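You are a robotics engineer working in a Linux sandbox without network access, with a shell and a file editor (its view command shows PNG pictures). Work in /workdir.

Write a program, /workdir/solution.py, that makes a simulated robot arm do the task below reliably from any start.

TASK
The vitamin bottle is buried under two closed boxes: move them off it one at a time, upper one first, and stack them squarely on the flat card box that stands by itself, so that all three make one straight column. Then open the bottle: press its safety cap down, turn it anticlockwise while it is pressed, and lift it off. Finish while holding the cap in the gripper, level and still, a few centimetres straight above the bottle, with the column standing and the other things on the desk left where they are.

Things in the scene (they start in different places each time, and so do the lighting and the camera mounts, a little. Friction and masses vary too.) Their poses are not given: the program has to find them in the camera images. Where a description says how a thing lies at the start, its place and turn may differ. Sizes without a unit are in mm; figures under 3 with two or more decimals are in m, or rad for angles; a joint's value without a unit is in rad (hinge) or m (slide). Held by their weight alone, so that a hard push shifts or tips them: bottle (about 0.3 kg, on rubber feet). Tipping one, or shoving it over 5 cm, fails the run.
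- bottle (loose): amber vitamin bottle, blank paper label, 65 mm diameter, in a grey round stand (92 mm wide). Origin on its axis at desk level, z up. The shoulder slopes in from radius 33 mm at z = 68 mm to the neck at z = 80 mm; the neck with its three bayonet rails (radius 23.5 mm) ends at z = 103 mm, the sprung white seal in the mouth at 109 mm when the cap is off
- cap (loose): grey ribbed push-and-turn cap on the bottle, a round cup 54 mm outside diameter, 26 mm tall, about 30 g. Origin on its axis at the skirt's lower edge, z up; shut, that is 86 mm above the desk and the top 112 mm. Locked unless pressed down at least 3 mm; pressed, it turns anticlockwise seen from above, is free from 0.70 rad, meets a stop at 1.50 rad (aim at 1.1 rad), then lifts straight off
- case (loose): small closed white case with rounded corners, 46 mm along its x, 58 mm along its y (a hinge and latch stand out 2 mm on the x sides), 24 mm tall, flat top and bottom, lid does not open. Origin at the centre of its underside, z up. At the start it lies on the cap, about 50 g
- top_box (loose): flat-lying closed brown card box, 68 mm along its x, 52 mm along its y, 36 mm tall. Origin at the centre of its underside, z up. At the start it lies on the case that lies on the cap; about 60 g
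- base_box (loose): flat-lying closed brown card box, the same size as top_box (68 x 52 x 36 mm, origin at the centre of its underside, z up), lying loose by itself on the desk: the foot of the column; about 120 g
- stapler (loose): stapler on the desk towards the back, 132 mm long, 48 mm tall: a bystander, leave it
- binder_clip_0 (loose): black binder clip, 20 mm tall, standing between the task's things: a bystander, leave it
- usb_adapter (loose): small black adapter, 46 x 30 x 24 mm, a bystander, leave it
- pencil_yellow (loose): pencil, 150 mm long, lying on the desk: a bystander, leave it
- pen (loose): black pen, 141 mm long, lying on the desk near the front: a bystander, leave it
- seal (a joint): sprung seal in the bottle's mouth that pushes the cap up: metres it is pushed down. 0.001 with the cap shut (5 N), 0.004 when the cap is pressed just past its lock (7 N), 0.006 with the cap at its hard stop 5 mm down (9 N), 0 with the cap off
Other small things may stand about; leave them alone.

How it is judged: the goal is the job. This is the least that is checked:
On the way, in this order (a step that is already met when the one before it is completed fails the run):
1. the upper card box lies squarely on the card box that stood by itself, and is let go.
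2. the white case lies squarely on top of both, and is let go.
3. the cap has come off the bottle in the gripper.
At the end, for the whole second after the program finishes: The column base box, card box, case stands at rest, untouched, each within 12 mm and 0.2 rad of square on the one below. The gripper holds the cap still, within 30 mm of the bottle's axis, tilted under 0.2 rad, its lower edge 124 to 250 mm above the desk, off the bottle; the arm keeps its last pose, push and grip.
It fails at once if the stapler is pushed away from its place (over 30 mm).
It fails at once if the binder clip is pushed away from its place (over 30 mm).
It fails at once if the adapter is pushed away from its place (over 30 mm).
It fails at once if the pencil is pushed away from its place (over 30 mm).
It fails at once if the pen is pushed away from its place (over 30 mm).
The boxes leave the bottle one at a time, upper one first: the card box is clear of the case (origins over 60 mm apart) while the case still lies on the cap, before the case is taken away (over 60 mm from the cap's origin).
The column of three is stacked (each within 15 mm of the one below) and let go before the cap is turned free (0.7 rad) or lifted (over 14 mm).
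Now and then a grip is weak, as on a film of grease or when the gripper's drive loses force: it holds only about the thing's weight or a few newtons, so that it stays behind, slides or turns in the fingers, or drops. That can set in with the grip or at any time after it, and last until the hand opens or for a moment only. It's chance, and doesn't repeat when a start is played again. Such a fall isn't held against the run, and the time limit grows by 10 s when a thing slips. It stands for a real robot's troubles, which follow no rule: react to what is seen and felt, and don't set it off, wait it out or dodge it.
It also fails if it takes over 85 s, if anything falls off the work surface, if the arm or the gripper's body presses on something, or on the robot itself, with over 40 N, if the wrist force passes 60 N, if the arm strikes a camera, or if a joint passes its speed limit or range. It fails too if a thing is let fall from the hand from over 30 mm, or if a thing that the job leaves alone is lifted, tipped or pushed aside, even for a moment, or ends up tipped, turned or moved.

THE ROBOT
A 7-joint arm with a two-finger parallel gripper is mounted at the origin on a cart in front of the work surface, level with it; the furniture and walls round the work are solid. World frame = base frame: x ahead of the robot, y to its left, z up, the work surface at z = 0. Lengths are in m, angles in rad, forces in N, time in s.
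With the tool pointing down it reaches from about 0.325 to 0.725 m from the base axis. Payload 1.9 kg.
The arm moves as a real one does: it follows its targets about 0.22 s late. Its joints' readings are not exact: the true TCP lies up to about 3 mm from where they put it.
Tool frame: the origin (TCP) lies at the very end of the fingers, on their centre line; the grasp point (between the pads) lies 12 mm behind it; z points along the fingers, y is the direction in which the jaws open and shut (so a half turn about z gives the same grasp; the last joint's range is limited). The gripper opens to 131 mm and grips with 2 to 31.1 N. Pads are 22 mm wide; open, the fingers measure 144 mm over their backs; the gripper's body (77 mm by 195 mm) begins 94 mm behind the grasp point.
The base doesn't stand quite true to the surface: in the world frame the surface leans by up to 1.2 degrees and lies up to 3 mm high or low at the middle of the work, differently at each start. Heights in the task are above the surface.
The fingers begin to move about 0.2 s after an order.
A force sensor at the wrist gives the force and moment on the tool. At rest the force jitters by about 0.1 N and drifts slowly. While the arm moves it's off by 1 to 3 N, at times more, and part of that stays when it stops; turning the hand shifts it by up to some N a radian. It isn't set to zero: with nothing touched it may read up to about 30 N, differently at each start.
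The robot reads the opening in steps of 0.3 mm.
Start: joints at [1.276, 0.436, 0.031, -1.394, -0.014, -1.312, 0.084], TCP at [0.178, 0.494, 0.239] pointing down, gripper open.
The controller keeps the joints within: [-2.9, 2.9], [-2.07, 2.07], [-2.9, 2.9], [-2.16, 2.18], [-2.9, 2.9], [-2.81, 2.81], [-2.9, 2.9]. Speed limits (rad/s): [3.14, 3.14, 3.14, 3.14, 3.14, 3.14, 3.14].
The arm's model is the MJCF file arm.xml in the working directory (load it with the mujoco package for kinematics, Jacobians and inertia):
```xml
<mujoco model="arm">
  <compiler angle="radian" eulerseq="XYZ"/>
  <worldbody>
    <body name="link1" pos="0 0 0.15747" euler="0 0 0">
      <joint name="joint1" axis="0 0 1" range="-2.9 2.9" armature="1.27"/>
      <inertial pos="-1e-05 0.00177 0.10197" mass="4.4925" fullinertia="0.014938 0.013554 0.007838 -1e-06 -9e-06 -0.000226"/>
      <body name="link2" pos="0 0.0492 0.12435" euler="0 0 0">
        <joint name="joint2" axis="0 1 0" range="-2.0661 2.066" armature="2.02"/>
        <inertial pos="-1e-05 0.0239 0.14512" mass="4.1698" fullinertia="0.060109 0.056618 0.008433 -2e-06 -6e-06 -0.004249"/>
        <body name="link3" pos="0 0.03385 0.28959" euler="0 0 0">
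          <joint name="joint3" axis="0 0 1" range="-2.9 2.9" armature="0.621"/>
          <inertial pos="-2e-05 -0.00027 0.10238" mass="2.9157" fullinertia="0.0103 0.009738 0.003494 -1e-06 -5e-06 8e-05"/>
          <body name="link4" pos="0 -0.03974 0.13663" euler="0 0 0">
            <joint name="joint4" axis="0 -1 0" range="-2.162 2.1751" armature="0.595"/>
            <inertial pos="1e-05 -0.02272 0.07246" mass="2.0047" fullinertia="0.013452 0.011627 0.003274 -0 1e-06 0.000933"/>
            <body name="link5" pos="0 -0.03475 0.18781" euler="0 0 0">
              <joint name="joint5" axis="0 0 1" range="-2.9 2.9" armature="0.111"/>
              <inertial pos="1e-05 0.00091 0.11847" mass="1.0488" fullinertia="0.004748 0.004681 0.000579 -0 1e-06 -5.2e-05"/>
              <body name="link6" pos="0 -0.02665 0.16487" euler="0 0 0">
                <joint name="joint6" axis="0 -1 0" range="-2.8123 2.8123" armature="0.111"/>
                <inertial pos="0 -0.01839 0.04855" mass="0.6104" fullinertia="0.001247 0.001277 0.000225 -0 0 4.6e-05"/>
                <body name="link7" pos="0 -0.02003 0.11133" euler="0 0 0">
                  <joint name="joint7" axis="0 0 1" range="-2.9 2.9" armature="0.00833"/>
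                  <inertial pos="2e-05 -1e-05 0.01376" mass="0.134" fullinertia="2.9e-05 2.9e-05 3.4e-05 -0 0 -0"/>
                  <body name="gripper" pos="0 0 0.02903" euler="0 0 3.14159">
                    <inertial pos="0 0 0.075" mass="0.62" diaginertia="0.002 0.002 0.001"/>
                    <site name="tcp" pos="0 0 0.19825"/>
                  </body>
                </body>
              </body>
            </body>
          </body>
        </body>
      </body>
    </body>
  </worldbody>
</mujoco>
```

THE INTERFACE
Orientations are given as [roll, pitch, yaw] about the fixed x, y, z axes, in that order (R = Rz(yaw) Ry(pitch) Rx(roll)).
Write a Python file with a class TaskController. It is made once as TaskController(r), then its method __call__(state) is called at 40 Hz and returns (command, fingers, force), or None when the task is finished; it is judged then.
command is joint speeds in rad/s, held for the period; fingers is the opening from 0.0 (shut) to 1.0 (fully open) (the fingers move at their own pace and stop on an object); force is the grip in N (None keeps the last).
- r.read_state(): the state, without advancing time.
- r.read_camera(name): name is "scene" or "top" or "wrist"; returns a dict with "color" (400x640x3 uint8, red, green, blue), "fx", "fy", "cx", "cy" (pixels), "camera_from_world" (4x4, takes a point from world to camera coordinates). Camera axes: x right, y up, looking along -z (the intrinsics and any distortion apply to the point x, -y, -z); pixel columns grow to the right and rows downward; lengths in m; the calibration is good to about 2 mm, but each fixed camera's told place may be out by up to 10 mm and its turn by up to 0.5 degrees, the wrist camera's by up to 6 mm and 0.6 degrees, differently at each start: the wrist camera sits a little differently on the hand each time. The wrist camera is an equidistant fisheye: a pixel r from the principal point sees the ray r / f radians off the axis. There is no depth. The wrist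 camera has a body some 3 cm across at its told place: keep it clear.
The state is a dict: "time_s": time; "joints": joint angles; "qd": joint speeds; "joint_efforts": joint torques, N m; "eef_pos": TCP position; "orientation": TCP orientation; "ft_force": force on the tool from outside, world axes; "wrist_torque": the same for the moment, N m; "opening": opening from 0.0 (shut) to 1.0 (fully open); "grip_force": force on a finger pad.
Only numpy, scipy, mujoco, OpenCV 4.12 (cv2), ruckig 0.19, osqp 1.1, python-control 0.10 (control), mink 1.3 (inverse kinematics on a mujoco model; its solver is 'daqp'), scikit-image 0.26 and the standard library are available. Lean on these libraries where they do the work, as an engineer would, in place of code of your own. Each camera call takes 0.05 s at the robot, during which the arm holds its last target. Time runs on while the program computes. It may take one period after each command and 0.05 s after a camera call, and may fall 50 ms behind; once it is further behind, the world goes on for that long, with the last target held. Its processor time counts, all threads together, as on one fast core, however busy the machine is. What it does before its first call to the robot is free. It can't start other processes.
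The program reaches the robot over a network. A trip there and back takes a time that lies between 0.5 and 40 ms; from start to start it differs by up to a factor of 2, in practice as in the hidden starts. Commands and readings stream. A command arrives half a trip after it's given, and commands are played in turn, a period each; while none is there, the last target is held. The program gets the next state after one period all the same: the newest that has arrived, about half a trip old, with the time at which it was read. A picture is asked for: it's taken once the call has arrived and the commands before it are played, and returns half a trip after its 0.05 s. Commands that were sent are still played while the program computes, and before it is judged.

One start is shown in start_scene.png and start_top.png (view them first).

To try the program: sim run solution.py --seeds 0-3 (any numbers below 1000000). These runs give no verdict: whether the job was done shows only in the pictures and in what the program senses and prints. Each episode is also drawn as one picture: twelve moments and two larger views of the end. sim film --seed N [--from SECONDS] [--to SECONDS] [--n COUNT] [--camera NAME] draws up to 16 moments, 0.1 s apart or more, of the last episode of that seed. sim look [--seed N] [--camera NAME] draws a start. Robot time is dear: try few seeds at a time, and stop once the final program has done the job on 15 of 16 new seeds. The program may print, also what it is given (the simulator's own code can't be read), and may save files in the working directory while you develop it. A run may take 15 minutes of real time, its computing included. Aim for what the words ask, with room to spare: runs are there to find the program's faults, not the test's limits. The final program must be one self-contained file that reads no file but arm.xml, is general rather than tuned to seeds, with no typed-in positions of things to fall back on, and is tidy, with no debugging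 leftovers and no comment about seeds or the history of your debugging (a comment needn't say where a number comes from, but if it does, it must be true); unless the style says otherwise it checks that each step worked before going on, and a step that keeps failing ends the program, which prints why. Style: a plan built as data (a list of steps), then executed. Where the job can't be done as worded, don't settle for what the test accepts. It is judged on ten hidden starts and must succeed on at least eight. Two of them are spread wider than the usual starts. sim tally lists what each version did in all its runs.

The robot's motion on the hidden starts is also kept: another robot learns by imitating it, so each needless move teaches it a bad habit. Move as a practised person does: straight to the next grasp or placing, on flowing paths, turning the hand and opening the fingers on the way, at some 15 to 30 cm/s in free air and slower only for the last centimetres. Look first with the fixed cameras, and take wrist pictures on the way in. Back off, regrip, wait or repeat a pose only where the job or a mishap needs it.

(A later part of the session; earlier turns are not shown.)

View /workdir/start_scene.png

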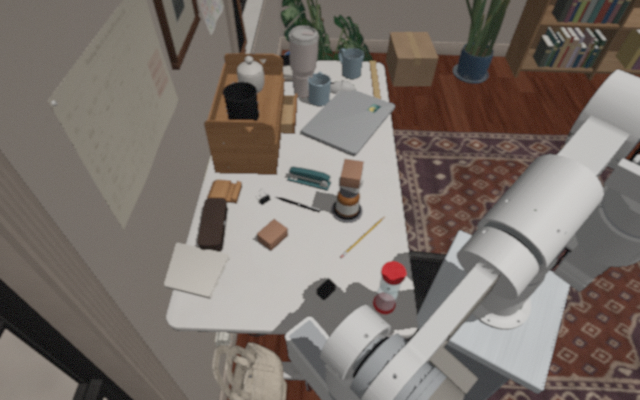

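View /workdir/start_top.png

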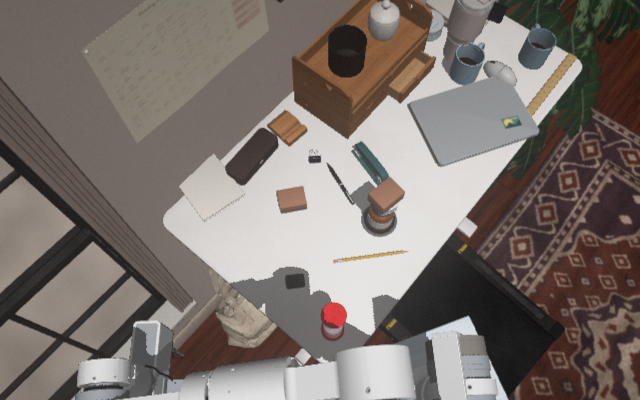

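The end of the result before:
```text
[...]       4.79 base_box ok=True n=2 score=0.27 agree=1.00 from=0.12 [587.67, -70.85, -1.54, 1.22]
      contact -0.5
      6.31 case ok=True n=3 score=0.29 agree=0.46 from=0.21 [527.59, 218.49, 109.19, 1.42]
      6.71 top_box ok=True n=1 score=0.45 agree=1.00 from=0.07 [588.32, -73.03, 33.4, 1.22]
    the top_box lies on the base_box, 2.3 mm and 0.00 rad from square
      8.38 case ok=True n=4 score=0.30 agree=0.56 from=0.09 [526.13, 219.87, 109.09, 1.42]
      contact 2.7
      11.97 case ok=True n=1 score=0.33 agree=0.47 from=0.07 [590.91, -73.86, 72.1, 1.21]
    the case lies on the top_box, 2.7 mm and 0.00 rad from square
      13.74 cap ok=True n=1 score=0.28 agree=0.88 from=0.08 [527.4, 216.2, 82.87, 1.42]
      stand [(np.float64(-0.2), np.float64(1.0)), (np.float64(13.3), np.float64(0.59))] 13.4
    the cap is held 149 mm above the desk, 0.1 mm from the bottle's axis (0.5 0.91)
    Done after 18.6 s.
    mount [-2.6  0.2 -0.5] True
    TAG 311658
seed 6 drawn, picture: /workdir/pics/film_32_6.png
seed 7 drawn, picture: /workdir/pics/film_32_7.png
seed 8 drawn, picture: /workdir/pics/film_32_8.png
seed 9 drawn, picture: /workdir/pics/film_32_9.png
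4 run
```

```bash
cd /workdir; python dev/show.py 7; cp m.png m3.png; cp m2.png m4.png; python dev/show.py 8; python -c "
import cv2,numpy as np
cv2.imwrite('m.png',np.vstack([cv2.imread('m3.png'),cv2.imread('m.png')]))
cv2.imwrite('m2.png',np.vstack([cv2.imread('m4.png')[:770],cv2.imread('m2.png')[:1160]]))"
```

View /workdir/m.png

View /workdir/m2.png

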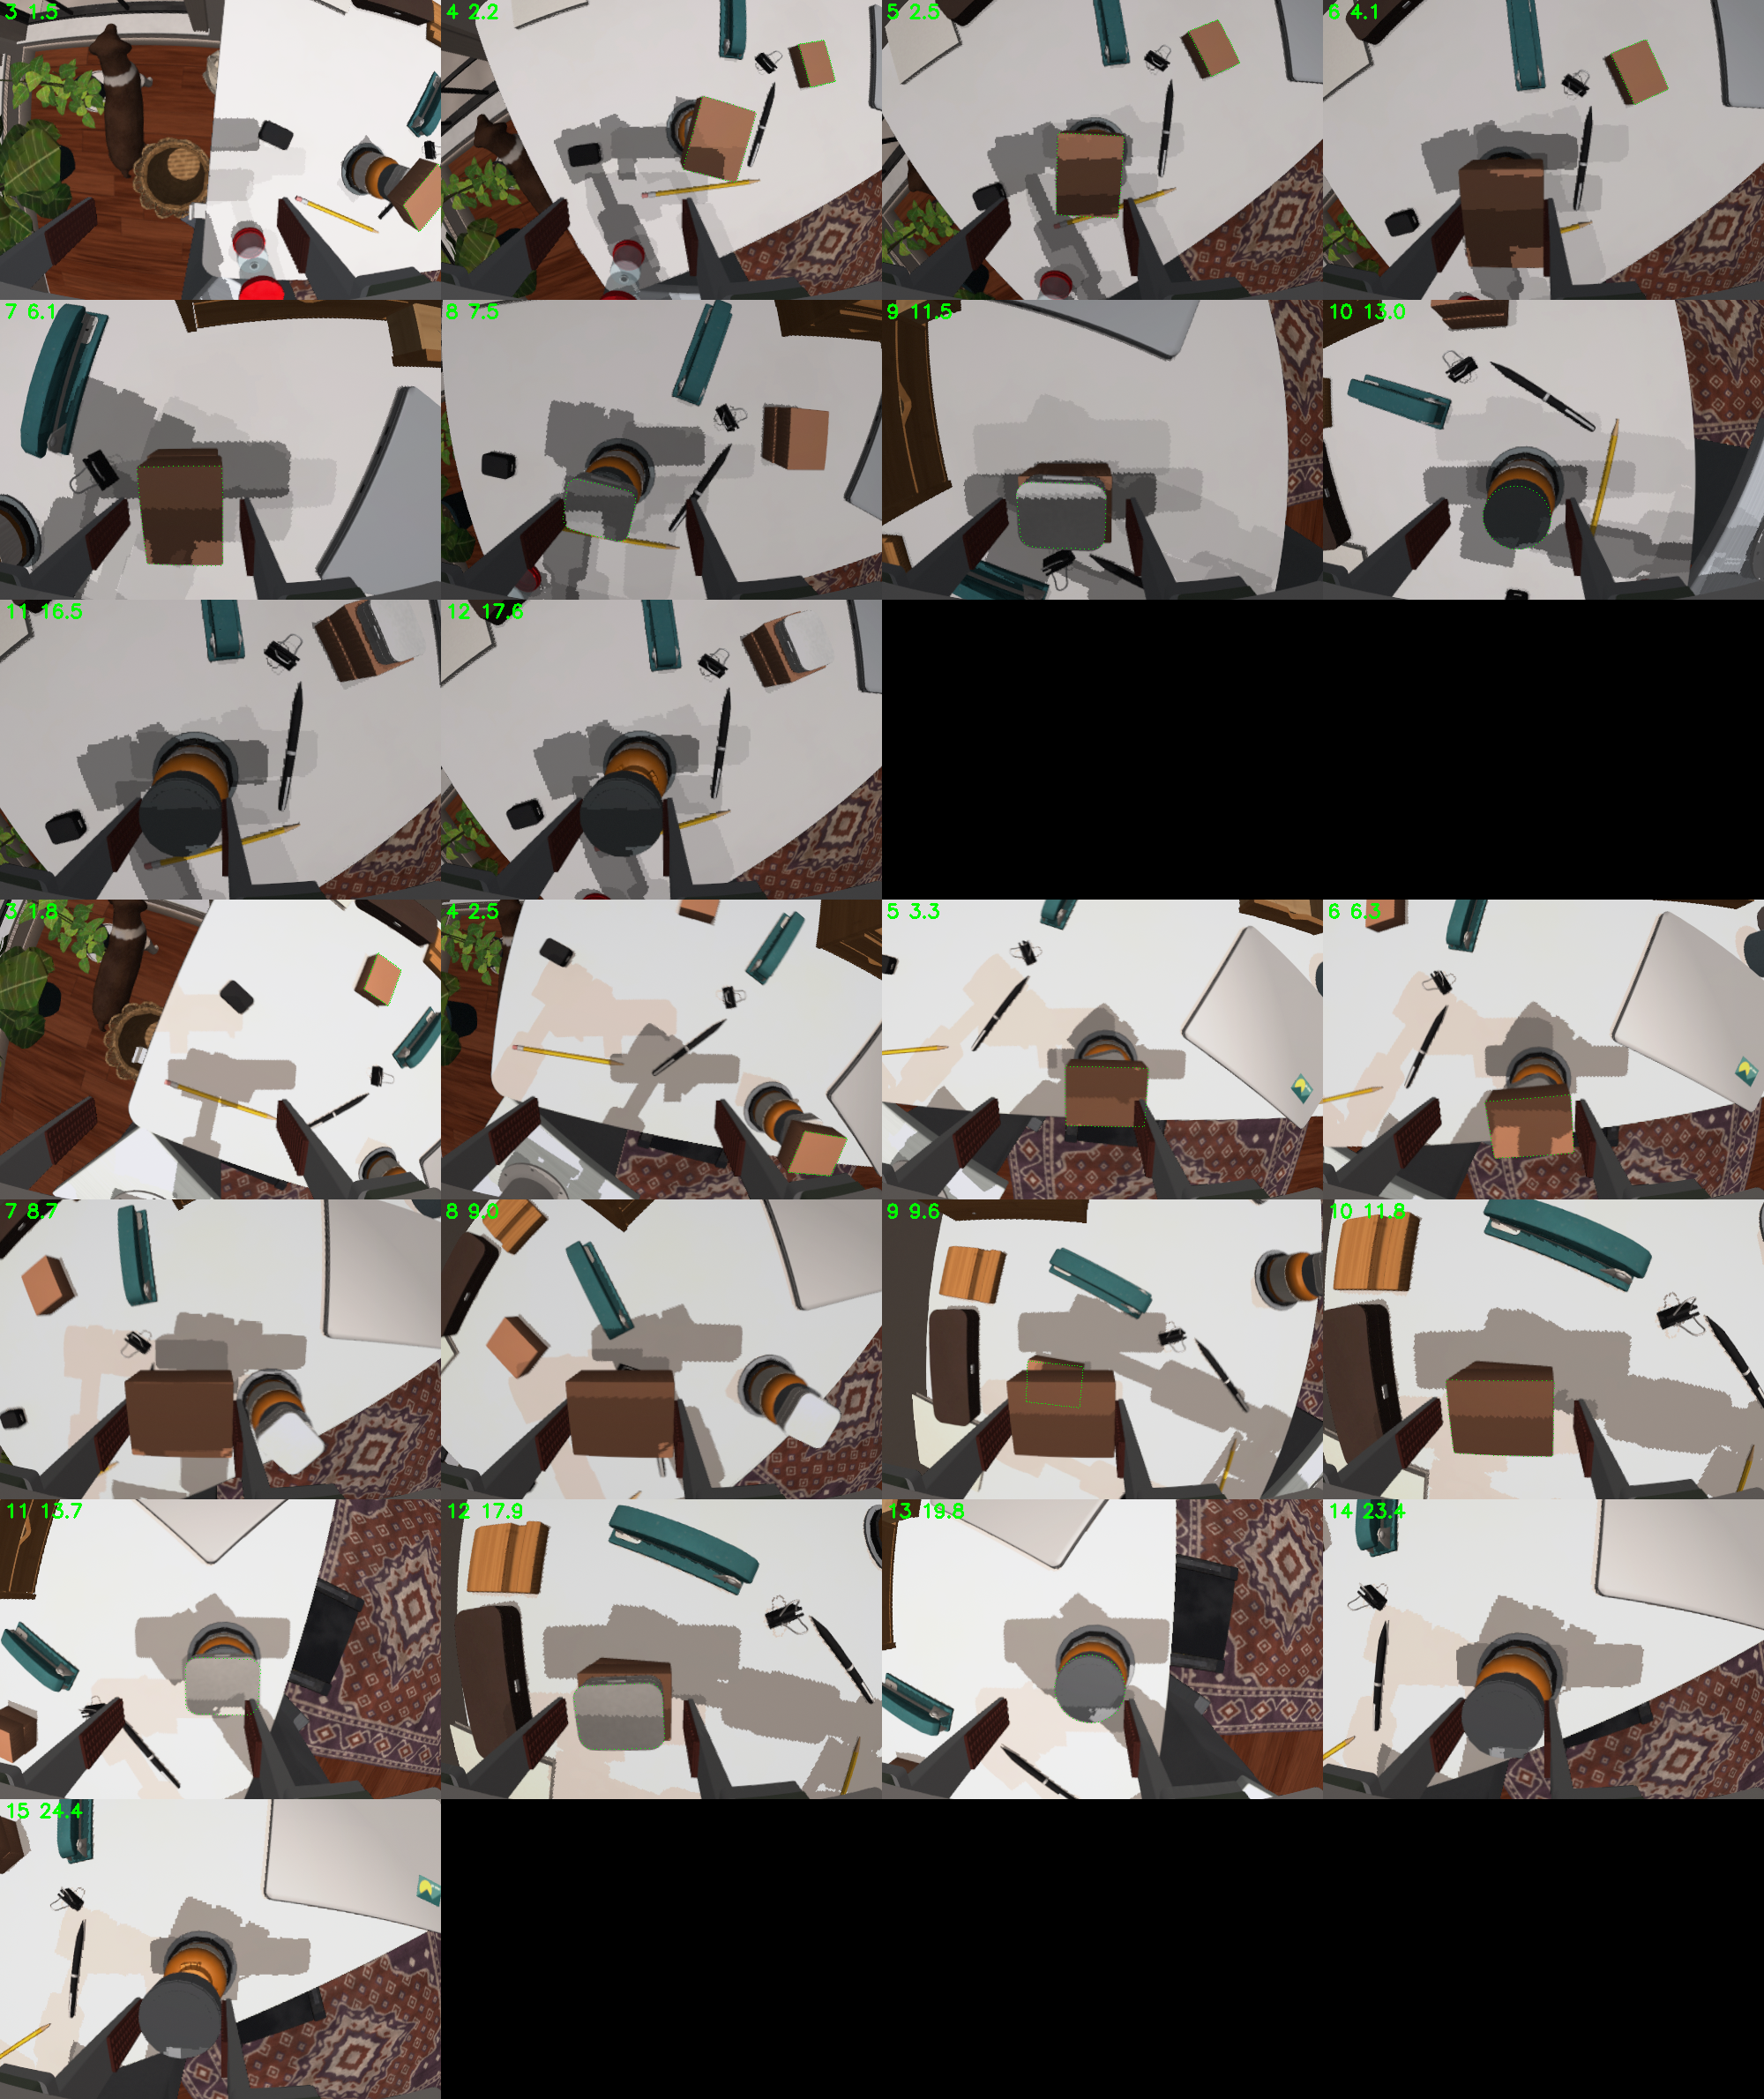

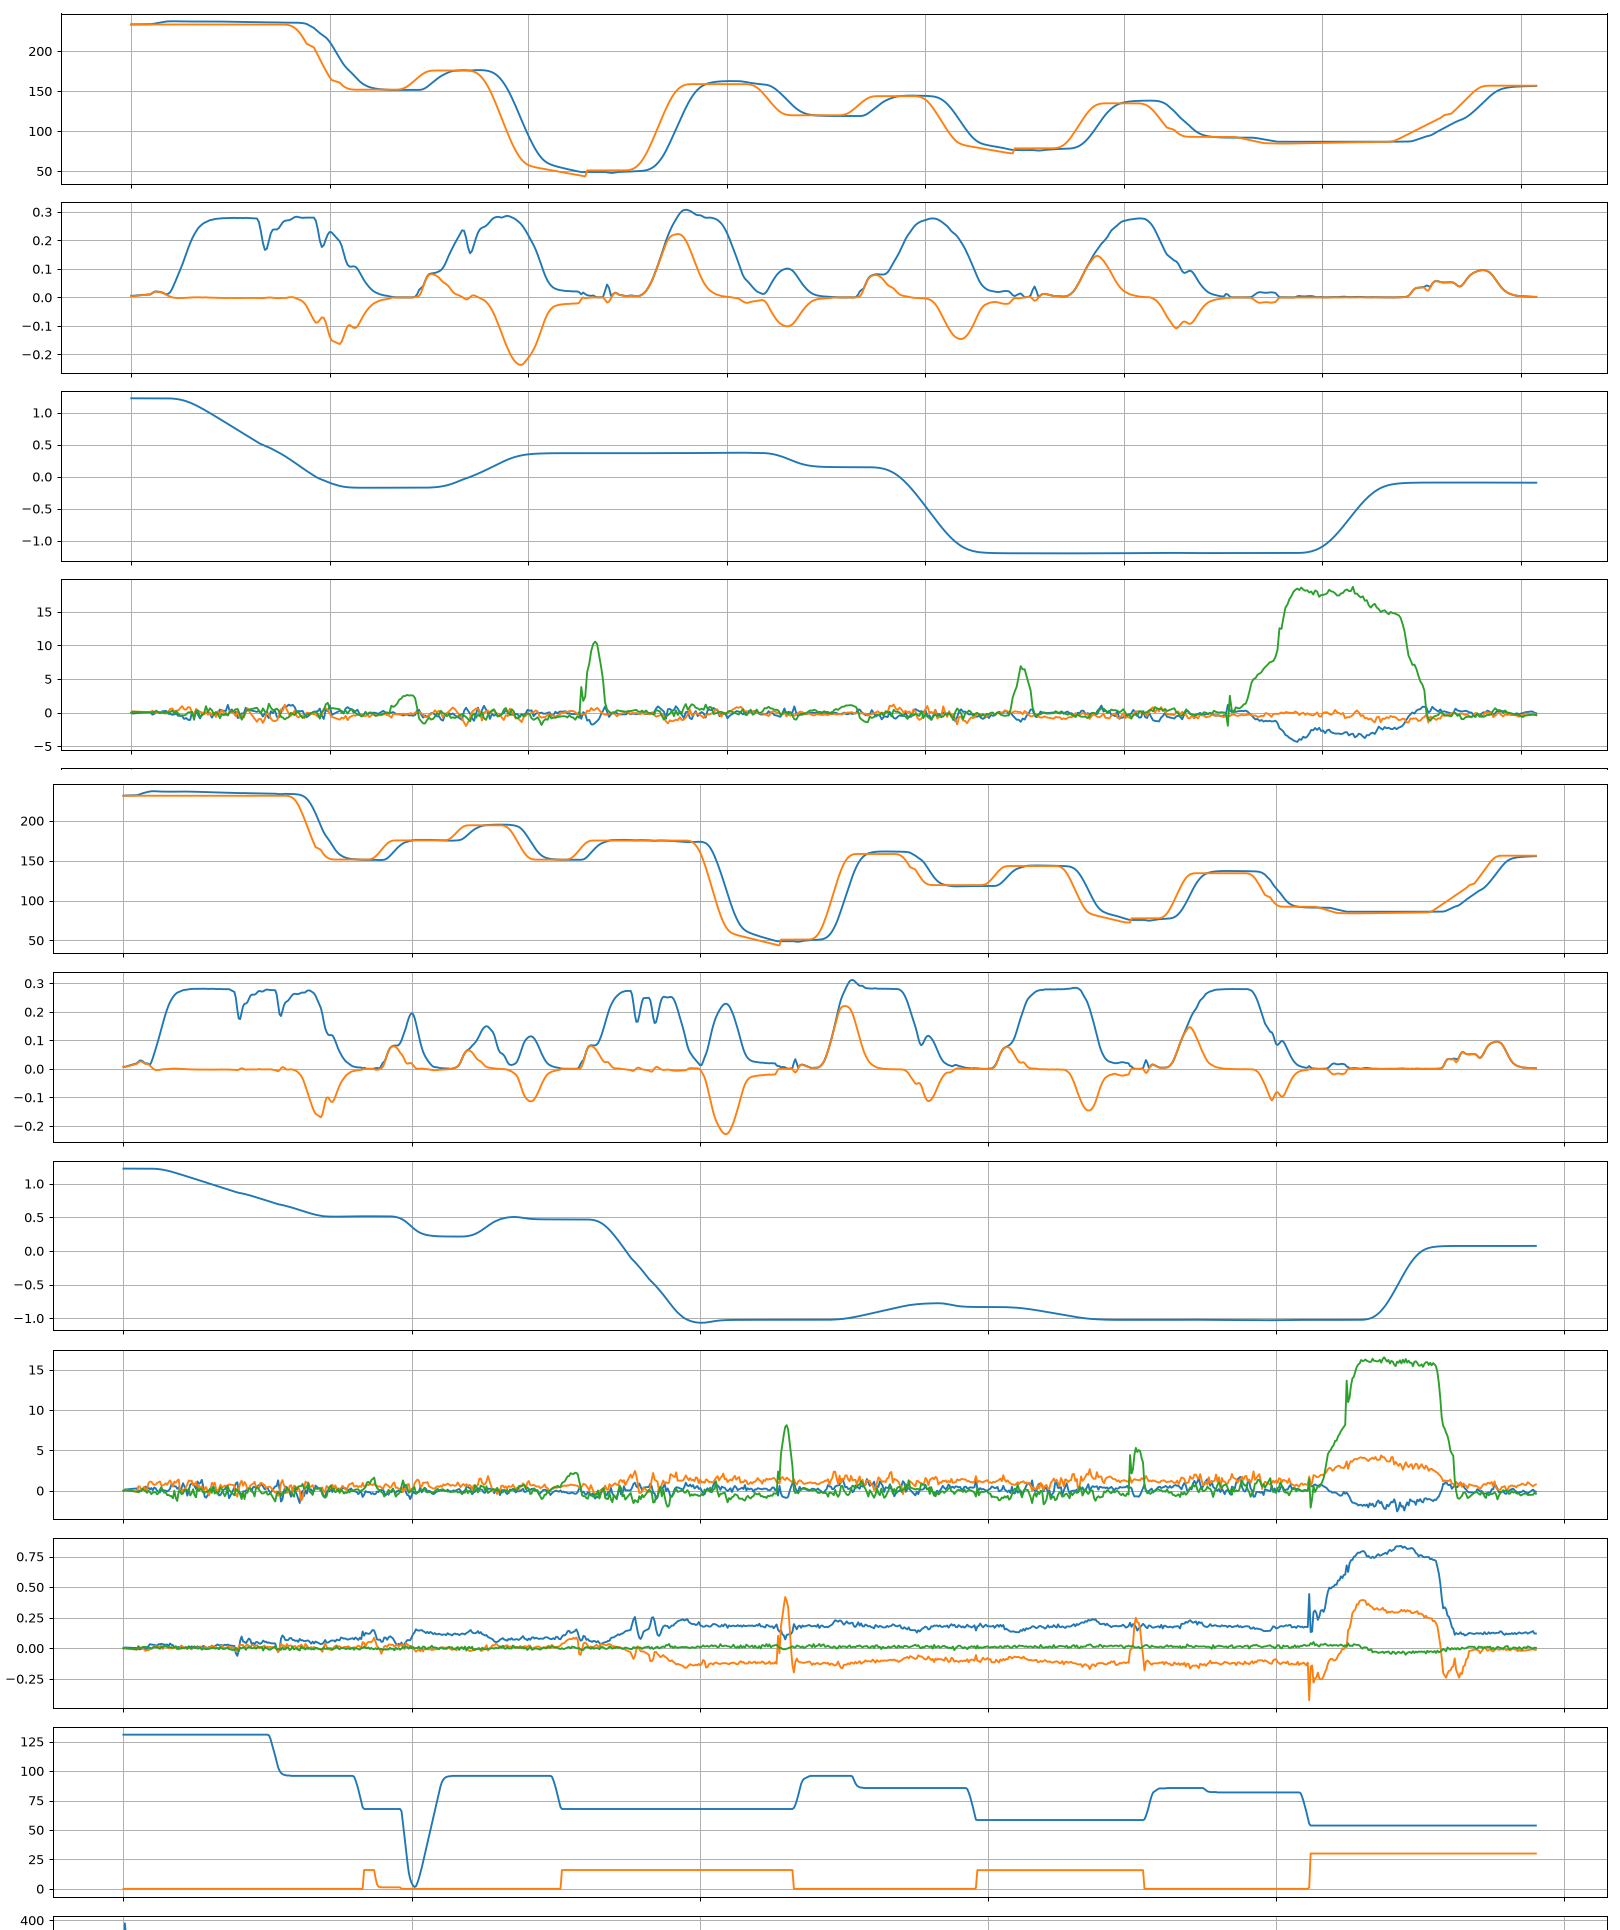

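```bash
cd /workdir; python - <<'E'
s=open('dev/p_vision.py').read()
s=s.replace('''def find_card_box(top, scene, z):
    """Rough pose of a card box whose underside is at height z, and how box-like it looks (0 to 1)."""''','''def find_card_box(top, scene, z, other=None):
    """Rough pose of a card box whose underside is at height z, and how box-like it looks (about 1).

    `other` is the pose of a box that has been found already."""''')
s=s.replace('''    centre = grid[np.unravel_index''','''    if other is not None:
        eye, ray = top.pose[:3, 3], other[:3] + (0, 0, BOX.height) - top.pose[:3, 3]
        score[np.linalg.norm(np.cross(grid - eye, ray), axis=-1) < 0.055 * np.linalg.norm(ray)] = 0
    centre = grid[np.unravel_index''')
open('dev/p_vision.py','w').write(s)
s=open('dev/p_task.py').read()
def rep(a,b,new):
    global s
    i=s.index(a); j=s.index(b,i); s=s[:i]+new+s[j:]
rep('        for name, z in (("base_box"','        self.infer_below(self.things["top_box"])','''        pose = None
        for name, z in (("top_box", CAP_SEAT + CAP.height + CASE.height), ("base_box", 0.0)):
            pose, score = find_card_box(*self.fixed, z, pose)
            if score < 0.4:
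                raise Mishap(f"the fixed cameras don't show the {name}")
            self.things[name].expect(pose, 0.03, 0.006)
''')
s=s.replace('''        for _ in self.wrist.calibrate([View(self.shot, self.wrist, self.arm.opening)]):
            pass
''','''        complete(self.wrist.calibrate([View(self.shot, self.wrist, self.arm.opening)]))
''')
s=s.replace('''        centre, radius, yaws = thing.expected[:3], thing.doubt[0], thing.pose[3] + ALL_YAWS
        if thing.measured and thing.shape is not CASE:
            centre, radius, yaws = thing.pose[:3], 0.014, thing.pose[3] + NEAR_YAWS
        pose, score = yield from search_rim(thing.shape, used, centre, radius, yaws)
''','''        centre, radius, turns, yaw_doubt = thing.expected[:3], thing.doubt[0], ALL_YAWS, 0.05
        if thing.shape is not CASE:
            if thing.measured:
                centre, radius, turns = thing.pose[:3], 0.012, NEAR_YAWS
            if thing.measured and share < 0.5:  # a glimpse of one end tells little about the yaw
                turns, yaw_doubt = np.zeros(1), 0.005
            elif share < 0.5:
                turns = NEAR_YAWS
        pose, score = yield from search_rim(thing.shape, used, centre, radius, thing.pose[3] + turns)
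''').replace("thing.doubt[1], 0.05),","thing.doubt[1], yaw_doubt),")
s=s.replace("self.in_sight(thing, 0.26, 0.85)","self.in_sight(thing, 0.26, 0.72)")
rep("        watched, misses = below if","        self.descend_to(pose + (0, 0, 0.005",'''        watched = below if below.shape is CASE else None
        pose = yield from self.carry(pose, support, watched)
''')
s=s.replace('''        if not support.measured:                # high enough to see its edge past the load
            arm.rise_to(max(arm.goal[2], support.top + 0.12), FREE_SPEED)
        self.head_for(pose)
''','').replace('''        pose = self.stacking_pose(grasp, support, arm.goal[3])[0]
''','').replace("self.carry(pose, support, watched)","self.carry(support, watched)")
s=s.replace('''    def hold_back(self):''','''    def carry(self, support, watched):
        """Set off with the load and get a close look at its support.  Returns the pose to end at."""
        arm, grasp = self.arm, self.held
        pose = self.stacking_pose(grasp, support, arm.goal[3])[0]
        if not support.measured:                # high enough to see its edge past the load
            arm.rise_to(max(arm.goal[2], support.top + 0.12), FREE_SPEED)
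        self.head_for(pose)
        misses = 0
        while support.seen_from > 0.19:
            yield
            there = (sideways(arm.goal - arm.measured_pose) < 0.04 and arm.goal[2] - arm.position[2] < 0.015
                     and self.since_picture > 0.3)
            if not (there or self.in_sight(support, 0.18, 0.7) or self.in_sight(support, 0.13, 0.4)):
                self.collect_picture(watched)
                continue
            view = yield from self.look()
            if watched and view.sees(watched.rim()).mean() > 0.72:
                watched.views.append(view)
            if (yield from self.measure(support, view)):
                pose = self.stacking_pose(grasp, support, pose[3])[0]
                self.head_for(pose)
            elif there and support.measured:
                break
            elif there:
                misses += 1
                if misses == TRIES:
                    raise Abort("the box to stack it on can't be seen")
        return pose

    def hold_back(self):''')
s=s.replace('''    def in_sight(self''','''    @property
    def since_picture(self):
        return self.arm.state["time_s"] - self.last_picture

    def in_sight(self''').replace('self.arm.state["time_s"] - self.last_picture < 0.3','self.since_picture < 0.3').replace('arm.state["time_s"] - self.last_picture < 0.2','self.since_picture < 0.2')
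s=s.replace('''        """Called every period: raises if the held thing has left the fingers."""
        arm, grasp = self.arm, self.held
        if not grasp or arm.opening > grasp.width - 0.005:
            return
        thing, self.held, self.undisturbed = grasp.thing, None, False
        self.hold_back()
        arm.gap, arm.touching = grasp.gap, False
''','''        """Called every period: raises if the load has left the fingers, or is about to."""
        arm, grasp = self.arm, self.held
        if not grasp:
            return
        thing, gone = grasp.thing, arm.opening < grasp.width - 0.005
        unmoved = thing.shape is not CAP and np.linalg.norm(arm.position - grasp.pose[:3]) < 0.005
        if not (gone or unmoved and self.grip_is_weak()):
            return
        self.held, arm.gap, arm.touching = None, grasp.gap, False
        if not gone:
            arm.steps = stroke(grasp.pose - arm.pose, CLOSE_SPEED)
            self.departure, thing.slipped = arm.goal, True
            thing.expect(thing.pose, 0.016, 0.002)
            raise Mishap("the grip went weak at lift-off")
        self.hold_back()
''')
s=s.replace("        print('  contact',round((arm.position[2]-pose[2])*1000,1))\n","")
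i=s.index("        print('  stand'"); j=s.index("\n",i); s=s[:i]+s[j+1:]
s=s.replace('''mm from the bottle's axis "
              f"({slid * 1000:.1f} {agree:.2f})")''','''mm from the bottle's axis")''')
open('dev/p_task.py','w').write(s)
E
dev/go.sh; cat > dev/t4.py <<'E'
exec(open('dev/lib.py').read())
for s in range(12):
    d=pickle.load(open(f'data/s{s}.pkl','rb')); V=[View(d['top']),View(d['scene'])]
    a,sa=find_card_box(*V,.136); b,sb=find_card_box(*V,0,a); ra=find_card_box(*V,.136,a); 
    print(s,a,round(sa,2),b,round(sb,2),'runner-up top',ra)
E
python dev/t4.py; sed -n '/- the task/,$p' solution.py
```

```text
0 [ 0.4844 -0.1451  0.136   0.0555] 1.08 [0.5471 0.1007 0.     1.5338] 1.09 runner-up top (array([0.4925, 0.1189, 0.136 , 1.5232]), np.float32(0.67408115))
1 [0.4141 0.1828 0.136  2.0344] 1.06 [0.4424 0.0207 0.     0.2075] 1.06 runner-up top (array([0.4004, 0.0481, 0.136 , 0.1974]), np.float32(0.66333914))
2 [ 0.6001 -0.1286  0.136   1.7359] 1.06 [0.4568 0.0788 0.     0.588 ] 1.09 runner-up top (array([0.4104, 0.0965, 0.136 , 0.588 ]), np.float32(0.6813415))
3 [0.5392 0.1931 0.136  1.8314] 1.1 [ 0.4102 -0.1528  0.      1.4801] 1.09 runner-up top (array([ 0.3673, -0.1092,  0.136 ,  1.4841]), np.float32(0.73783386))
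4 [ 0.5273 -0.0814  0.136   0.4101] 1.09 [0.4124 0.0439 0.     0.9601] 1.1 runner-up top (array([0.3734, 0.0688, 0.136 , 0.9505]), np.float32(0.6715162))
5 [0.5447 0.0865 0.136  1.5708] 1.1 [ 0.5423 -0.1891  0.      1.3597] 1.1 runner-up top (array([ 0.4863, -0.1426,  0.136 ,  1.3734]), np.float32(0.6711253))
6 [ 0.5216 -0.0773  0.136   0.2187] 1.09 [0.5767 0.1825 0.     1.8491] 1.09 runner-up top (array([0.5201, 0.1894, 0.136 , 1.8491]), np.float32(0.6687433))
7 [0.448  0.0706 0.136  2.9912] 1.08 [ 0.5808 -0.1063  0.      0.3805] 1.08 runner-up top (array([ 0.5203, -0.067 ,  0.136 ,  0.3805]), np.float32(0.6737596))
8 [ 0.4431 -0.1939  0.136   2.0813] 1.08 [0.6021 0.1221 0.     0.49  ] 1.09 runner-up top (array([0.5404, 0.1386, 0.136 , 0.4939]), np.float32(0.66466117))
9 [0.5357 0.2218 0.136  0.1049] 1.1 [ 0.5972 -0.0671  0.      1.2397] 1.1 runner-up top (array([ 0.5373, -0.0309,  0.136 ,  1.249 ]), np.float32(0.6736287))
10 [ 0.5779 -0.1593  0.136   2.7828] 1.08 [0.5967 0.0869 0.     0.245 ] 1.09 runner-up top (array([0.5384, 0.1044, 0.136 , 0.245 ]), np.float32(0.6653878))
11 [ 0.568  -0.1655  0.136   3.1416] 1.07 [0.4663 0.1407 0.     3.1416] 1.1 runner-up top (array([0.4153, 0.1552, 0.136 , 3.1416]), np.float32(0.6736391))
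# ---------------------------------------------------------------------------------- the task

FREE_SPEED, CLOSE_SPEED, TOUCH_SPEED = 0.28, 0.16, 0.018
GRIP_FORCE, CAP_GRIP_FORCE = 16.0, 30.0
HEADROOM = 0.022           # between what the hand carries and what it passes over
CLUTTER_HEIGHT = 0.05      # the tallest bystander among the task's things
PRESS_FORCE, CAP_TRAVEL = 14.0, 0.005
CAP_TURN, CAP_STOP, CAP_FREE = 1.1, 1.5, 0.7
CAP_END_HEIGHT = 0.15      # of the held cap's lower edge above the desk
LEAST_SCORE = 0.14         # of an outline, for a thing to count as seen where it is expected
LEAN = 0.87                # of the hand, to take a thing that stands on its side past its tipping point
TRIES = 4


class Mishap(Exception):
    """A step did not work.  The plan goes back to that step's `retry_from`."""


class Knocked(Mishap):
    """What was stacked before has been knocked askew.  The plan goes back to `rebuild_from`."""


class Abort(Mishap):
    """A mishap that no new try can mend."""


@dataclass
class Thing:
    shape: Shape
    grip_height: float              # of the fingertips above the underside
    rests_on: str = "bottle"        # or "column" or "desk"
    pose: np.ndarray = None         # x, y, z of the underside, yaw of the long side
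    expected: np.ndarray = None     # where it was thought to be before the wrist camera saw it,
    doubt: tuple = None             # and by how much that might be out, sideways and in height
    seen_from: float = np.inf       # how far aside the wrist camera was when it last measured it
    lost_at: np.ndarray = None      # where to look for it, if its place is not known
    slipped: bool = False
    views: list = field(default_factory=list)

    @property
    def measured(self):
        return self.seen_from < np.inf

    @property
    def top(self):
        return self.pose[2] + self.shape.height

    @property
    def finger_room(self):
        """Between each open finger and the thing."""
        return 0.008 if self.rests_on == "desk" else 0.014

    def rim(self):
        return apply(upright(self.pose), self.shape.outline[0][::3] + (0, 0, self.shape.height))

    def expect(self, pose, *doubt):
        self.pose = self.expected = np.array(pose, float)
        self.doubt, self.seen_from, self.views = doubt, np.inf, []


@dataclass
class Grasp:
    thing: Thing
    turn: float                     # the hand's yaw less the thing's
    width: float

    @property
    def pose(self):
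        return np.r_[self.thing.pose + (0, 0, self.thing.grip_height, self.turn), 0.0]

    @property
    def gap(self):
        return self.width + 2 * self.thing.finger_room


def sideways(change):
    """How far a change of pose moves the fingers sideways."""
    return np.linalg.norm(np.asarray(change) * (1, 1, 0, 0.04, 0.04), axis=-1)


def misfit(upper, lower):
    """By what distance and angle one thing is off lying square on another."""
    change = upper.pose - lower.pose
    return np.linalg.norm(change[:2]), abs(nearest(change[3], 0, PI / 2))


def is_square(upper, lower):
    off, askew = misfit(upper, lower)
    return off < 0.0075 and askew < 0.13


def pause(seconds):
    for _ in range(round(seconds / DT)):
        yield


class Job:
    """The steps of the plan and what they know about the scene."""

    def __init__(self, robot):
        self.robot, self.arm = robot, Arm()
        self.arm.start(robot.read_state())
        self.things = {"base_box": Thing(BOX, 0.017, "desk"), "top_box": Thing(BOX, 0.017),
                       "case": Thing(CASE, 0.009), "cap": Thing(CAP, 0.008)}
        self.held = None
        self.departure = self.arm.goal
        self.cap_angle = 0.0
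        self.last_picture = 0.0
        self.album, self.undisturbed = [], True     # wrist pictures from before anything was lost

    # ------------------------------------------------------------------ looking

    def load(self):
        """Bounds of the held thing in the tool frame."""
        if self.held:
            thing = self.held.thing
            half = np.array([thing.shape.length + thing.shape.width - self.held.width, self.held.width]) / 2
            return (np.r_[-half - 0.003, thing.grip_height - thing.shape.height - 0.003],
                    np.r_[half + 0.003, thing.grip_height + 0.003])

    def picture(self):
        self.shot = self.robot.read_camera("wrist")
        self.last_picture = self.arm.state["time_s"]
        view = View(self.shot, self.wrist, self.arm.opening, self.load())
        if self.undisturbed:
            self.album.append(view)
        return view

    @property
    def since_picture(self):
        return self.arm.state["time_s"] - self.last_picture

    def in_sight(self, thing, within, share):
        """Whether a picture taken now, from a new place, would show this share of the thing's rim."""
        if self.since_picture < 0.3:
            return False
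        shot = dict(self.shot, camera_from_world=np.linalg.inv(self.arm.hand @ self.wrist.told))
        view = View(shot, self.wrist, self.arm.opening, self.load())
        eye = view.pose[:3, 3]
        return (np.linalg.norm(eye[:2] - thing.pose[:2]) < within and view.sees(thing.rim()).mean() >= share
                and all(np.linalg.norm(eye - old.pose[:3, 3]) > 0.04 for old in thing.views))

    def wants_picture(self, thing):
        """The case is as white as the desk and takes several pictures; other things take one."""
        if thing.shape is CASE:
            return len(thing.views) < 2 and self.in_sight(thing, 0.26, 0.72)
        return not thing.measured and thing.doubt[0] > 0.02 and self.in_sight(thing, 0.27, 0.85)

    def measure(self, thing, view=None):
        """Measure a thing's pose in a new picture, or in those collected, and say whether that worked."""
        views = thing.views + [view] * bool(view)
        used = views[-4:] if thing.shape is CASE else views[-1:]
        share = np.mean([v.sees(thing.rim()).mean() for v in used])
        centre, radius, turns, yaw_doubt = thing.expected[:3], thing.doubt[0], ALL_YAWS, 0.05
        if thing.shape is not CASE:
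            if thing.measured:
                centre, radius, turns = thing.pose[:3], 0.012, NEAR_YAWS
            if thing.measured and share < 0.5:  # a glimpse of one end tells little about the yaw
                turns, yaw_doubt = np.zeros(1), 0.005
            elif share < 0.5:
                turns = NEAR_YAWS
        pose, score = yield from search_rim(thing.shape, used, centre, radius, thing.pose[3] + turns)
        if score < LEAST_SCORE * max(share, 0.25):
            return False
        if len(used) > 1 and np.linalg.norm(used[-1].pose[:2, 3] - pose[:2]) < 0.13:
            used = used[-1:]                    # all views settle the yaw; the close one gives the place
            pose, _ = yield from search_rim(thing.shape, used, pose[:3], 0.007, pose[3] + NEAR_YAWS[2:5])
        pose, _ = yield from fit_pose(thing.shape, used, pose, (0.004, 0.004, thing.doubt[1], yaw_doubt),
                                      (2,) if thing.shape is CASE else (5, 2), thing.rests_on == "column")
        if thing.shape is CAP:
            pose[3] = thing.pose[3]
        thing.pose, thing.views = pose, views
        thing.seen_from = np.linalg.norm(used[-1].pose[:2, 3] - pose[:2])
        self.infer_below(thing)
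        return True

    def infer_below(self, thing):
        """What lies under a thing on the bottle is just below it."""
        pile = [self.things[name] for name in ("top_box", "case", "cap")]
        for upper, lower in zip(pile, pile[1:]):
            if upper is thing and upper.rests_on == lower.rests_on == "bottle" and not lower.views:
                lower.expect(upper.pose - (0, 0, lower.shape.height, 0), 0.014, 0.0015)
                self.infer_below(lower)
        if thing is pile[-1] and thing.rests_on == "bottle" and self.cap_angle == 0:
            self.bottle = thing.pose[:3] - (0, 0, CAP_SEAT)

    def desk_height(self, xy):
        marks = np.array([self.bottle, self.things["base_box"].pose[:3]])
        return np.average(marks[:, 2], weights=1 / (np.linalg.norm(marks[:, :2] - xy, axis=1) + 0.01))

    # ------------------------------------------------------------------ moving

    def obstacles(self, without=None):
        """(x, y, top) of the things that the hand has to keep clear of."""
        return [self.bottle + (0, 0, CAP_SEAT + CAP.height)] + [
            np.r_[thing.pose[:2], thing.top] for thing in self.things.values()
            if thing is not without and thing.lost_at is None]

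    def floor(self, end=None, arc=0.0):
        """Lowest safe fingertip height along a path, with a funnel down to the pose at one end.

        Away from that end the floor also climbs by `arc`, which keeps the way down for the last part."""
        hang = HEADROOM + (self.held.thing.grip_height if self.held else 0)
        obstacles = self.obstacles(self.held and self.held.thing)

        def height(path):
            low = np.full(len(path), CLUTTER_HEIGHT + hang)
            for x, y, top in obstacles:
                near = np.hypot(path[:, 0] - x, path[:, 1] - y) < 0.1
                low[near] = np.maximum(low[near], top + hang)
            if end is None:
                return low
            off = sideways(path - end)
            crowded = any(0.04 < np.hypot(x - end[0], y - end[1]) < 0.125 and top > end[2]
                          for x, y, top in obstacles)
            return np.minimum(np.maximum(low, end[2] + np.minimum(0.8 * off, arc)),
                              end[2] - 0.003 + (10 if crowded else 3) * off)

        return height

    def cruise_height(self, end):
        """Height that clears everything under the straight line to a pose."""
        return self.floor()(np.linspace(self.arm.goal, end, 30)).max() + 0.002

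    def awkwardness(self, pose, grasp):
        """Cost of a hand pose, in radians of turning that it is worth to avoid it."""
        def patch(x, y, z):
            return apply(hand_frame(pose), np.array(np.meshgrid(x, y, z)).reshape(3, -1).T)

        body = patch(np.linspace(-0.045, 0.045, 5), np.linspace(-0.105, 0.105, 13), -0.106)
        cost = 8 * maybe_solid(self.fixed, body).mean()
        for x, y, top in self.obstacles(grasp.thing):
            cost += 40 * np.mean((np.hypot(body[:, 0] - x, body[:, 1] - y) < 0.04) & (body[:, 2] < top + 0.008))
        if grasp.thing.rests_on == "desk" and np.allclose(pose, grasp.pose):
            across = np.linspace(grasp.width / 2 + 0.005, grasp.gap / 2 + 0.01, 4)
            fingers = patch(np.linspace(-0.014, 0.014, 7), np.r_[across, -across], 0.0)
            cost += 50 * maybe_solid(grasp.thing.views, fingers).mean()
        twist = abs(pose[3] - np.arctan2(pose[1], pose[0]))
        return cost + max(twist - 1.3, 0) + 100 * (twist > 2.6)

    def head_for(self, pose):
        """Queue the way up and across to above a pose."""
        arm = self.arm
        if sideways(pose - arm.goal) > 0.007 and self.cruise_height(pose) > arm.goal[2] + 0.003:
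            arm.rise_to(self.cruise_height(pose), FREE_SPEED)
        arm.glide_to(pose, FREE_SPEED, floor=self.floor(self.departure))

    def descend_to(self, pose):
        """Queue the way down so that it flows out of the way across."""
        arm = self.arm
        drop = arm.goal[2] - pose[2]
        arm.rise_to(pose[2], CLOSE_SPEED if drop < 0.07 else FREE_SPEED, floor=self.floor(pose, drop - 0.005))

    def look(self):
        view = self.picture()
        if not self.wrist.calibrated:
            yield from self.wrist.calibrate([view])
        return view

    def reach(self, thing, choose, support=None):
        """Bring the open fingers round a thing, measuring it and its future support on the way."""
        arm, grasp = self.arm, choose()
        descending, arrived, misses = False, False, 0
        self.head_for(grasp.pose)
        while not arrived:
            sure = len(thing.views) >= 2 if thing.shape is CASE else thing.measured or thing.doubt[0] < 0.015
            if sure and not descending:
                self.descend_to(grasp.pose)
                descending = True
            yield
            left = sideways(arm.goal - arm.measured_pose)
            if arm.position[2] > self.departure[2] + 0.03 or left < 0.3 and self.departure[2] > thing.top:
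                arm.gap = grasp.gap
            last = left < (0.02 if thing.shape is CAP else 0.035)
            if last and self.since_picture < 0.2:
                continue
            if not (last or left > 0.06 and (self.wants_picture(thing) or support and self.wants_picture(support))):
                continue
            view = yield from self.look()
            yaw, guessed = thing.pose[3], not thing.measured
            found = view.sees(thing.rim()).mean() > (0.15 if last else 0.7) and (yield from self.measure(thing, view))
            if abs(nearest(thing.pose[3] - yaw, 0)) > 0.3 or guessed and thing.shape is CASE:
                grasp = choose()
            else:
                thing.pose[3] = nearest(thing.pose[3], yaw)
            if descending and sideways(grasp.pose - arm.goal) > 0.012:
< truncated lines 299-500 >
...e = complete(search_rim(thing.shape, views, perch, 0.035))
                options.append((score + 0.04, pose, thing.shape, name))
            score, pose, shape, name = max(options, key=lambda option: option[0])
            if score > least:
                return shape, pose, name, views[-3:]
        raise Mishap("it can't be found")

    def lay_flat(self, standing):
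        """Grip a thing that stands on its side, lean it over on a free spot and let it settle flat."""
        arm, shape = self.arm, standing.shape
        turn = nearest(standing.pose[3] + PI / 2, arm.goal[3]) - standing.pose[3]
        grasp = min((Grasp(standing, turn + k * PI, shape.length) for k in (0, -1, 1)),
                    key=lambda grasp: abs(grasp.pose[3] - arm.goal[3]) + self.awkwardness(grasp.pose, grasp))
        yield from self.reach(standing, lambda: grasp)
        yield from self.close_on(grasp, GRIP_FORCE)
        self.departure, arm.touching = arm.goal, False
        pose = self.free_spot()
        self.head_for(pose * (1, 1, 1, 1, 0))
        yield from self.finish_move()
        pose[2] += standing.grip_height * np.cos(LEAN) + shape.width / 2 * np.sin(LEAN)
        arm.glide_to(pose, FREE_SPEED)
        self.descend_to(pose + (0, 0, 0.008, 0, 0))
        yield from self.touch_down(pose[2])
        yield from self.let_go(grasp)
        yield from pause(0.3)
        arm.rise_to(0.195, FREE_SPEED)
        arm.glide_to(arm.goal * (1, 1, 1, 1, 0), FREE_SPEED, delay=12)
        yield from self.finish_move()
        self.departure = arm.goal
        return pose[:3]

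    def free_spot(self):
        """A pose on bare desk for the hand to lean at, sideways as seen from the robot's base."""
        patch = plane_grid((0, 0), 0, 0.06, 0.006).reshape(-1, 3)
        options = []
        for radius, bearing in product(np.arange(0.4, 0.57, 0.03), np.arange(-0.6, 0.61, 0.06)):
            xy = radius * np.array([np.cos(bearing), np.sin(bearing)])
            clutter = maybe_solid(self.fixed[:1], patch + np.r_[xy, 0]).mean()
            for yaw in (bearing - PI / 2, bearing + PI / 2):
                hand = xy - np.outer(np.linspace(0, 0.12, 4), (np.cos(yaw), np.sin(yaw)))
                room = min(np.linalg.norm(hand - o[:2], axis=1).min() for o in self.obstacles())
                cost = (np.linalg.norm(xy - self.arm.goal[:2]) + 0.03 * abs(yaw - self.arm.goal[3])
                        + 10 * clutter + 10 * max(0.15 - room, 0))
                options.append((cost, np.r_[xy, self.desk_height(xy), yaw, -LEAN]))
        return min(options, key=lambda option: option[0])[1]

    # ------------------------------------------------------------------ steps of the plan

    def survey(self):
        """Find the two card boxes with the fixed cameras."""
        yield
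        self.fixed = [View(self.robot.read_camera(name)) for name in ("top", "scene")]
        self.shot = self.robot.read_camera("wrist")
        self.wrist = WristCamera(np.linalg.inv(self.shot["camera_from_world"] @ self.arm.hand))
        complete(self.wrist.calibrate([View(self.shot, self.wrist, self.arm.opening)]))
        pose = None
        for name, z in (("top_box", CAP_SEAT + CAP.height + CASE.height), ("base_box", 0.0)):
            pose, score = find_card_box(*self.fixed, z, pose)
            if score < 0.4:
                raise Mishap(f"the fixed cameras don't show the {name}")
            self.things[name].expect(pose, 0.03, 0.006)
        self.infer_below(self.things["top_box"])

    def stacking_pose(self, grasp, support, yaw):
        """The handiest hand pose from this yaw that sets the load squarely on the support; its cost."""
        yaws = nearest(support.pose[3] + grasp.turn, yaw) + np.array([-PI, 0, PI])
        poses = [np.r_[support.pose[:2], support.top + grasp.thing.grip_height, turned, 0.0] for turned in yaws]
        costs = np.array([abs(pose[3] - yaw) + self.awkwardness(pose, grasp) for pose in poses])
        if not self.things["case"].measured:    # the camera can't see the case if it is behind the hand
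            dx, dy = self.bottle[:2] - support.pose[:2]
            costs += 1.5 * np.clip((-np.cos(yaws - np.arctan2(dy, dx)) - 0.3) / 0.4, 0, 1)
        return poses[np.argmin(costs)], min(costs)

    def choose_grasp(self, thing, support):
        """The grasp that needs the least turning, there and on to the support, and meets nothing."""
        shape, now = thing.shape, self.arm.pose[3]
        if shape is CASE and not thing.measured and thing.rests_on == "bottle":
            return Grasp(thing, now - thing.pose[3], shape.length)      # don't turn the hand on a guess
        ahead = nearest(thing.pose[3], now) - thing.pose[3]
        options = []
        for quarter in range(-3, 4):
            lengthwise = quarter % 2
            grasp = Grasp(thing, ahead + quarter * PI / 2, shape.length if lengthwise else shape.width)
            cost = abs(grasp.pose[3] - now) + self.awkwardness(grasp.pose, grasp)
            cost += self.stacking_pose(grasp, support, grasp.pose[3])[1]
            # the case has its hinge and latch on the long sides; a box is best held by those
            cost += 6.0 * (1 - lengthwise) if shape is CASE else 0.8 * lengthwise
            options.append((cost, grasp))
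        return min(options, key=lambda option: option[0])[1]

    def pick(self, name, onto):
        """Grip the card box or the case."""
        thing, support = self.things[name], self.things[onto]
        yield from self.recover(thing)
        if thing.rests_on != "bottle":          # after a mishap its support may have moved too
            support.expect(support.pose, 0.022, 0.0015)
        if thing.rests_on == "desk" and support.rests_on == "column":
            view = max(thing.views, key=lambda view: view.sees(support.rim()).mean(), default=None)
            if view and (yield from self.measure(support, view)) and not is_square(support, self.things["base_box"]):
                raise Knocked(f"the {onto} has been knocked askew")
        grasp = yield from self.reach(thing, lambda: self.choose_grasp(thing, support),
                                      None if thing.rests_on == "column" else support)
        yield from self.close_on(grasp, GRIP_FORCE)

    def stack(self, name, onto, uncovers):
        """Carry the held thing to its support, set it down, let go and see that it lies square."""
        arm, grasp = self.arm, self.held
        thing, support, below = self.things[name], self.things[onto], self.things[uncovers]
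        self.departure, arm.touching = arm.goal, False
        watched = below if below.shape is CASE else None
        pose = yield from self.carry(support, watched)
        self.descend_to(pose + (0, 0, 0.005, 0, 0))
        yield from self.touch_down(pose[2], watched)
        thing.rests_on, self.held, arm.gap = "column", None, grasp.gap
        z = np.clip(arm.position[2] - thing.grip_height, support.top - 0.003, support.top + 0.003)
        thing.expect(np.r_[pose[:2], z, pose[3] - grasp.turn], 0.018, 0.0015)
        if below.views and not below.measured:
            yield from self.measure(below)
        yield from self.let_go(grasp)
        view = self.picture()
        arm.rise_to(self.cruise_height(np.r_[below.pose, 0]), FREE_SPEED)
        if not (yield from self.measure(thing, view)):
            thing.lost_at = thing.pose[:3].copy()
            raise Mishap("it can't be seen on the column")
        off, askew = misfit(thing, support)
        print(f"the {name} lies on the {onto}, {off * 1000:.1f} mm and {askew:.2f} rad from square")
        if not is_square(thing, support):
            raise Mishap("it does not lie square")

    def grip_cap(self):
        """Grip the cap, with room to turn it."""
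        cap = self.things["cap"]
        yield from self.recover(cap)
        now, turn = self.arm.goal[3], CAP_TURN - self.cap_angle

        def grasp_at(yaw):
            return Grasp(cap, yaw - cap.pose[3], CAP.width)

        def cost(yaw):
            sweep = [grasp_at(yaw + share * turn) for share in (0, 0.5, 1)]
            return abs(yaw - now) + sum(self.awkwardness(grasp.pose, grasp) for grasp in sweep) / 2

        yaw = min(now + np.linspace(-2, 2, 11), key=cost)
        grasp = yield from self.reach(cap, lambda: grasp_at(yaw))
        yield from self.close_on(grasp, CAP_GRIP_FORCE)
        self.grip_z = self.arm.position[2]

    def press_and_turn(self):
        """Press the cap to its stop and turn it anticlockwise, feeling that it stays down."""
        arm = self.arm
        if self.cap_angle >= CAP_TURN:
            return

        def push(count):
            return arm.upward_force(count) - self.force_zero

        def keep_pressing(least):
            """Trim the push for one period; start afresh if the grip doesn't pass it on."""
            if not len(arm.steps) or not arm.steps[0, 2]:
                arm.pose[2] -= np.clip(0.0005 * (PRESS_FORCE - push(3)), -0.005, 0.005) * DT
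            yield
            sunk = self.grip_z - arm.position[2]
            if self.grip_is_weak() or sunk > CAP_TRAVEL + 0.004 or push(5) < least:
                arm.stop()
                yield from self.let_go(self.held)
                raise Mishap(f"the grip gave way with the cap turned {self.cap_angle:.2f} rad")

        arm.shift([0, 0, -CAP_TRAVEL - 0.003, 0, 0], 0.022)
        deadline = arm.state["time_s"] + 3.0
        while push(3) < PRESS_FORCE - 3 or self.grip_z - arm.position[2] < CAP_TRAVEL - 0.0015:
            yield from keep_pressing(np.inf if arm.state["time_s"] > deadline
                                     else 4.0 if self.grip_z - arm.position[2] > 0.004 else -np.inf)
        start = arm.measured_pose[3] - self.cap_angle
        arm.shift([0, 0, 0, CAP_TURN - self.cap_angle, 0], FREE_SPEED)
        while self.cap_angle < CAP_TURN - 0.05:
            yield from keep_pressing(6.0)
            self.cap_angle = arm.measured_pose[3] - start
        self.cap_angle = CAP_TURN

    def lift_cap(self):
        """Lift the cap straight off, see that the bottle stays behind, and hold the cap still."""
        arm, cap, grasp = self.arm, self.things["cap"], self.held
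        end = np.r_[self.bottle + (0, 0, CAP_END_HEIGHT + cap.grip_height), arm.goal[3], 0.0]
        self.departure = arm.goal
        if cap.rests_on == "bottle":
            arm.rise_to(self.grip_z + 0.022, 0.05)
            arm.rise_to(end[2], 0.1, delay=len(arm.steps) - 8)
            while arm.position[2] < self.grip_z + 0.012:
                yield
            if (yield from self.bottle_came_along(self.picture())):
                arm.brake()
                arm.rise_to(self.grip_z + 0.004, 0.05)
                yield from self.touch_down(self.grip_z)
                yield from self.let_go(grasp)
                self.cap_angle = CAP_TURN - (CAP_STOP - CAP_FREE - 0.03)
                cap.expect(cap.pose, 0.014, 0.002)
                raise Mishap("the cap is still locked")
        else:
            arm.rise_to(end[2], FREE_SPEED)
            arm.glide_to(end, FREE_SPEED, floor=self.floor(self.departure))
        arm.touching = False
        yield from self.finish_move()
        yield from pause(0.4)
        view = self.picture()
        view.blockers.pop()
        expected = np.r_[view.hand[:3, 3] - (0, 0, cap.grip_height), 0.0]
        pose, agree = yield from fit_pose(CAP, [view], expected, (0.004, 0.002, 0.006, 0.1), (8, 4, 2))
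        slid = np.linalg.norm(pose - expected)
        print(f"the cap is held {(pose[2] - self.bottle[2]) * 1000:.0f} mm above the desk, "
              f"{np.linalg.norm(pose[:2] - self.bottle[:2]) * 1000:.1f} mm from the bottle's axis")
        if self.grip_is_weak() or slid > 0.006 or agree < 0.3:
            seat = self.bottle[2] + CAP_SEAT + 0.001
            arm.shift(np.r_[self.bottle[:2] - pose[:2], seat + 0.028 - pose[2], 0, 0], CLOSE_SPEED)
            arm.shift([0, 0, -0.023, 0, 0], 0.04, len(arm.steps) - 6)
            yield from self.touch_down(arm.goal[2] - 0.005)
            yield from self.let_go(grasp)
            cap.rests_on = "bottle"
            cap.expect(np.r_[self.bottle[:2], seat, 0], 0.014, 0.004)
            raise Mishap("the cap is not held firmly, so it is set down for a new grip")

    def bottle_came_along(self, view):
        """Whether the bottle's stand is better seen as far above the desk as the hand has risen."""
        risen = view.hand[2, 3] - self.grip_z
        fits = []
        for z in (0, risen):
            fits.append((yield from fit_pose(STAND, [view], np.r_[self.bottle + (0, 0, z), 0],
                                             (0.003, 0.003, 0.004, 0.1), (4, 2))))
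        pose, agree = max(fits, key=lambda fit: fit[1])
        return agree > 0.3 and pose[2] - self.bottle[2] > 0.6 * risen


# ---------------------------------------------------------------------------------- the plan

@dataclass(frozen=True)
class Step:
    title: str
    action: object
    arguments: tuple = ()
    retry_from: str = None          # the step to go back to after a mishap; by default itself
    rebuild_from: str = None


PLAN = [
    Step("find the boxes", Job.survey),
    Step("pick the card box", Job.pick, ("top_box", "base_box")),
    Step("stack the card box", Job.stack, ("top_box", "base_box", "case"), "pick the card box"),
    Step("pick the case", Job.pick, ("case", "top_box"), rebuild_from="pick the card box"),
    Step("stack the case", Job.stack, ("case", "top_box", "cap"), "pick the case"),
    Step("grip the cap", Job.grip_cap),
    Step("press and turn the cap", Job.press_and_turn, (), "grip the cap"),
    Step("lift the cap off", Job.lift_cap, (), "grip the cap"),
]


class TaskController:
    """Executes PLAN, one period at a time."""

    def __init__(self, r):
        self.job = Job(r)
        self.run = self.execute()

    def execute(self):
        titles = [step.title for step in PLAN]
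        failures = dict.fromkeys(titles, 0)
        index = 0
        while index < len(PLAN):
            step = PLAN[index]
            try:
                for _ in step.action(self.job, *step.arguments):
                    yield
                    self.job.check_hold()
                index += 1
            except Mishap as mishap:
                failures[step.title] += 1
                print(f"{self.job.arm.state['time_s']:.1f} s, {step.title}: {mishap}")
                if failures[step.title] == TRIES or isinstance(mishap, Abort):
                    print(f"Giving up on the step '{step.title}'.")
                    return
                back_to = step.rebuild_from if isinstance(mishap, Knocked) else step.retry_from
                index = titles.index(back_to or step.title)
        print(f"Done after {self.job.arm.state['time_s']:.1f} s.")

    def __call__(self, state):
        self.job.arm.sense(state)
        try:
            next(self.run)
        except StopIteration:
            return None
        return self.job.arm.command()
```

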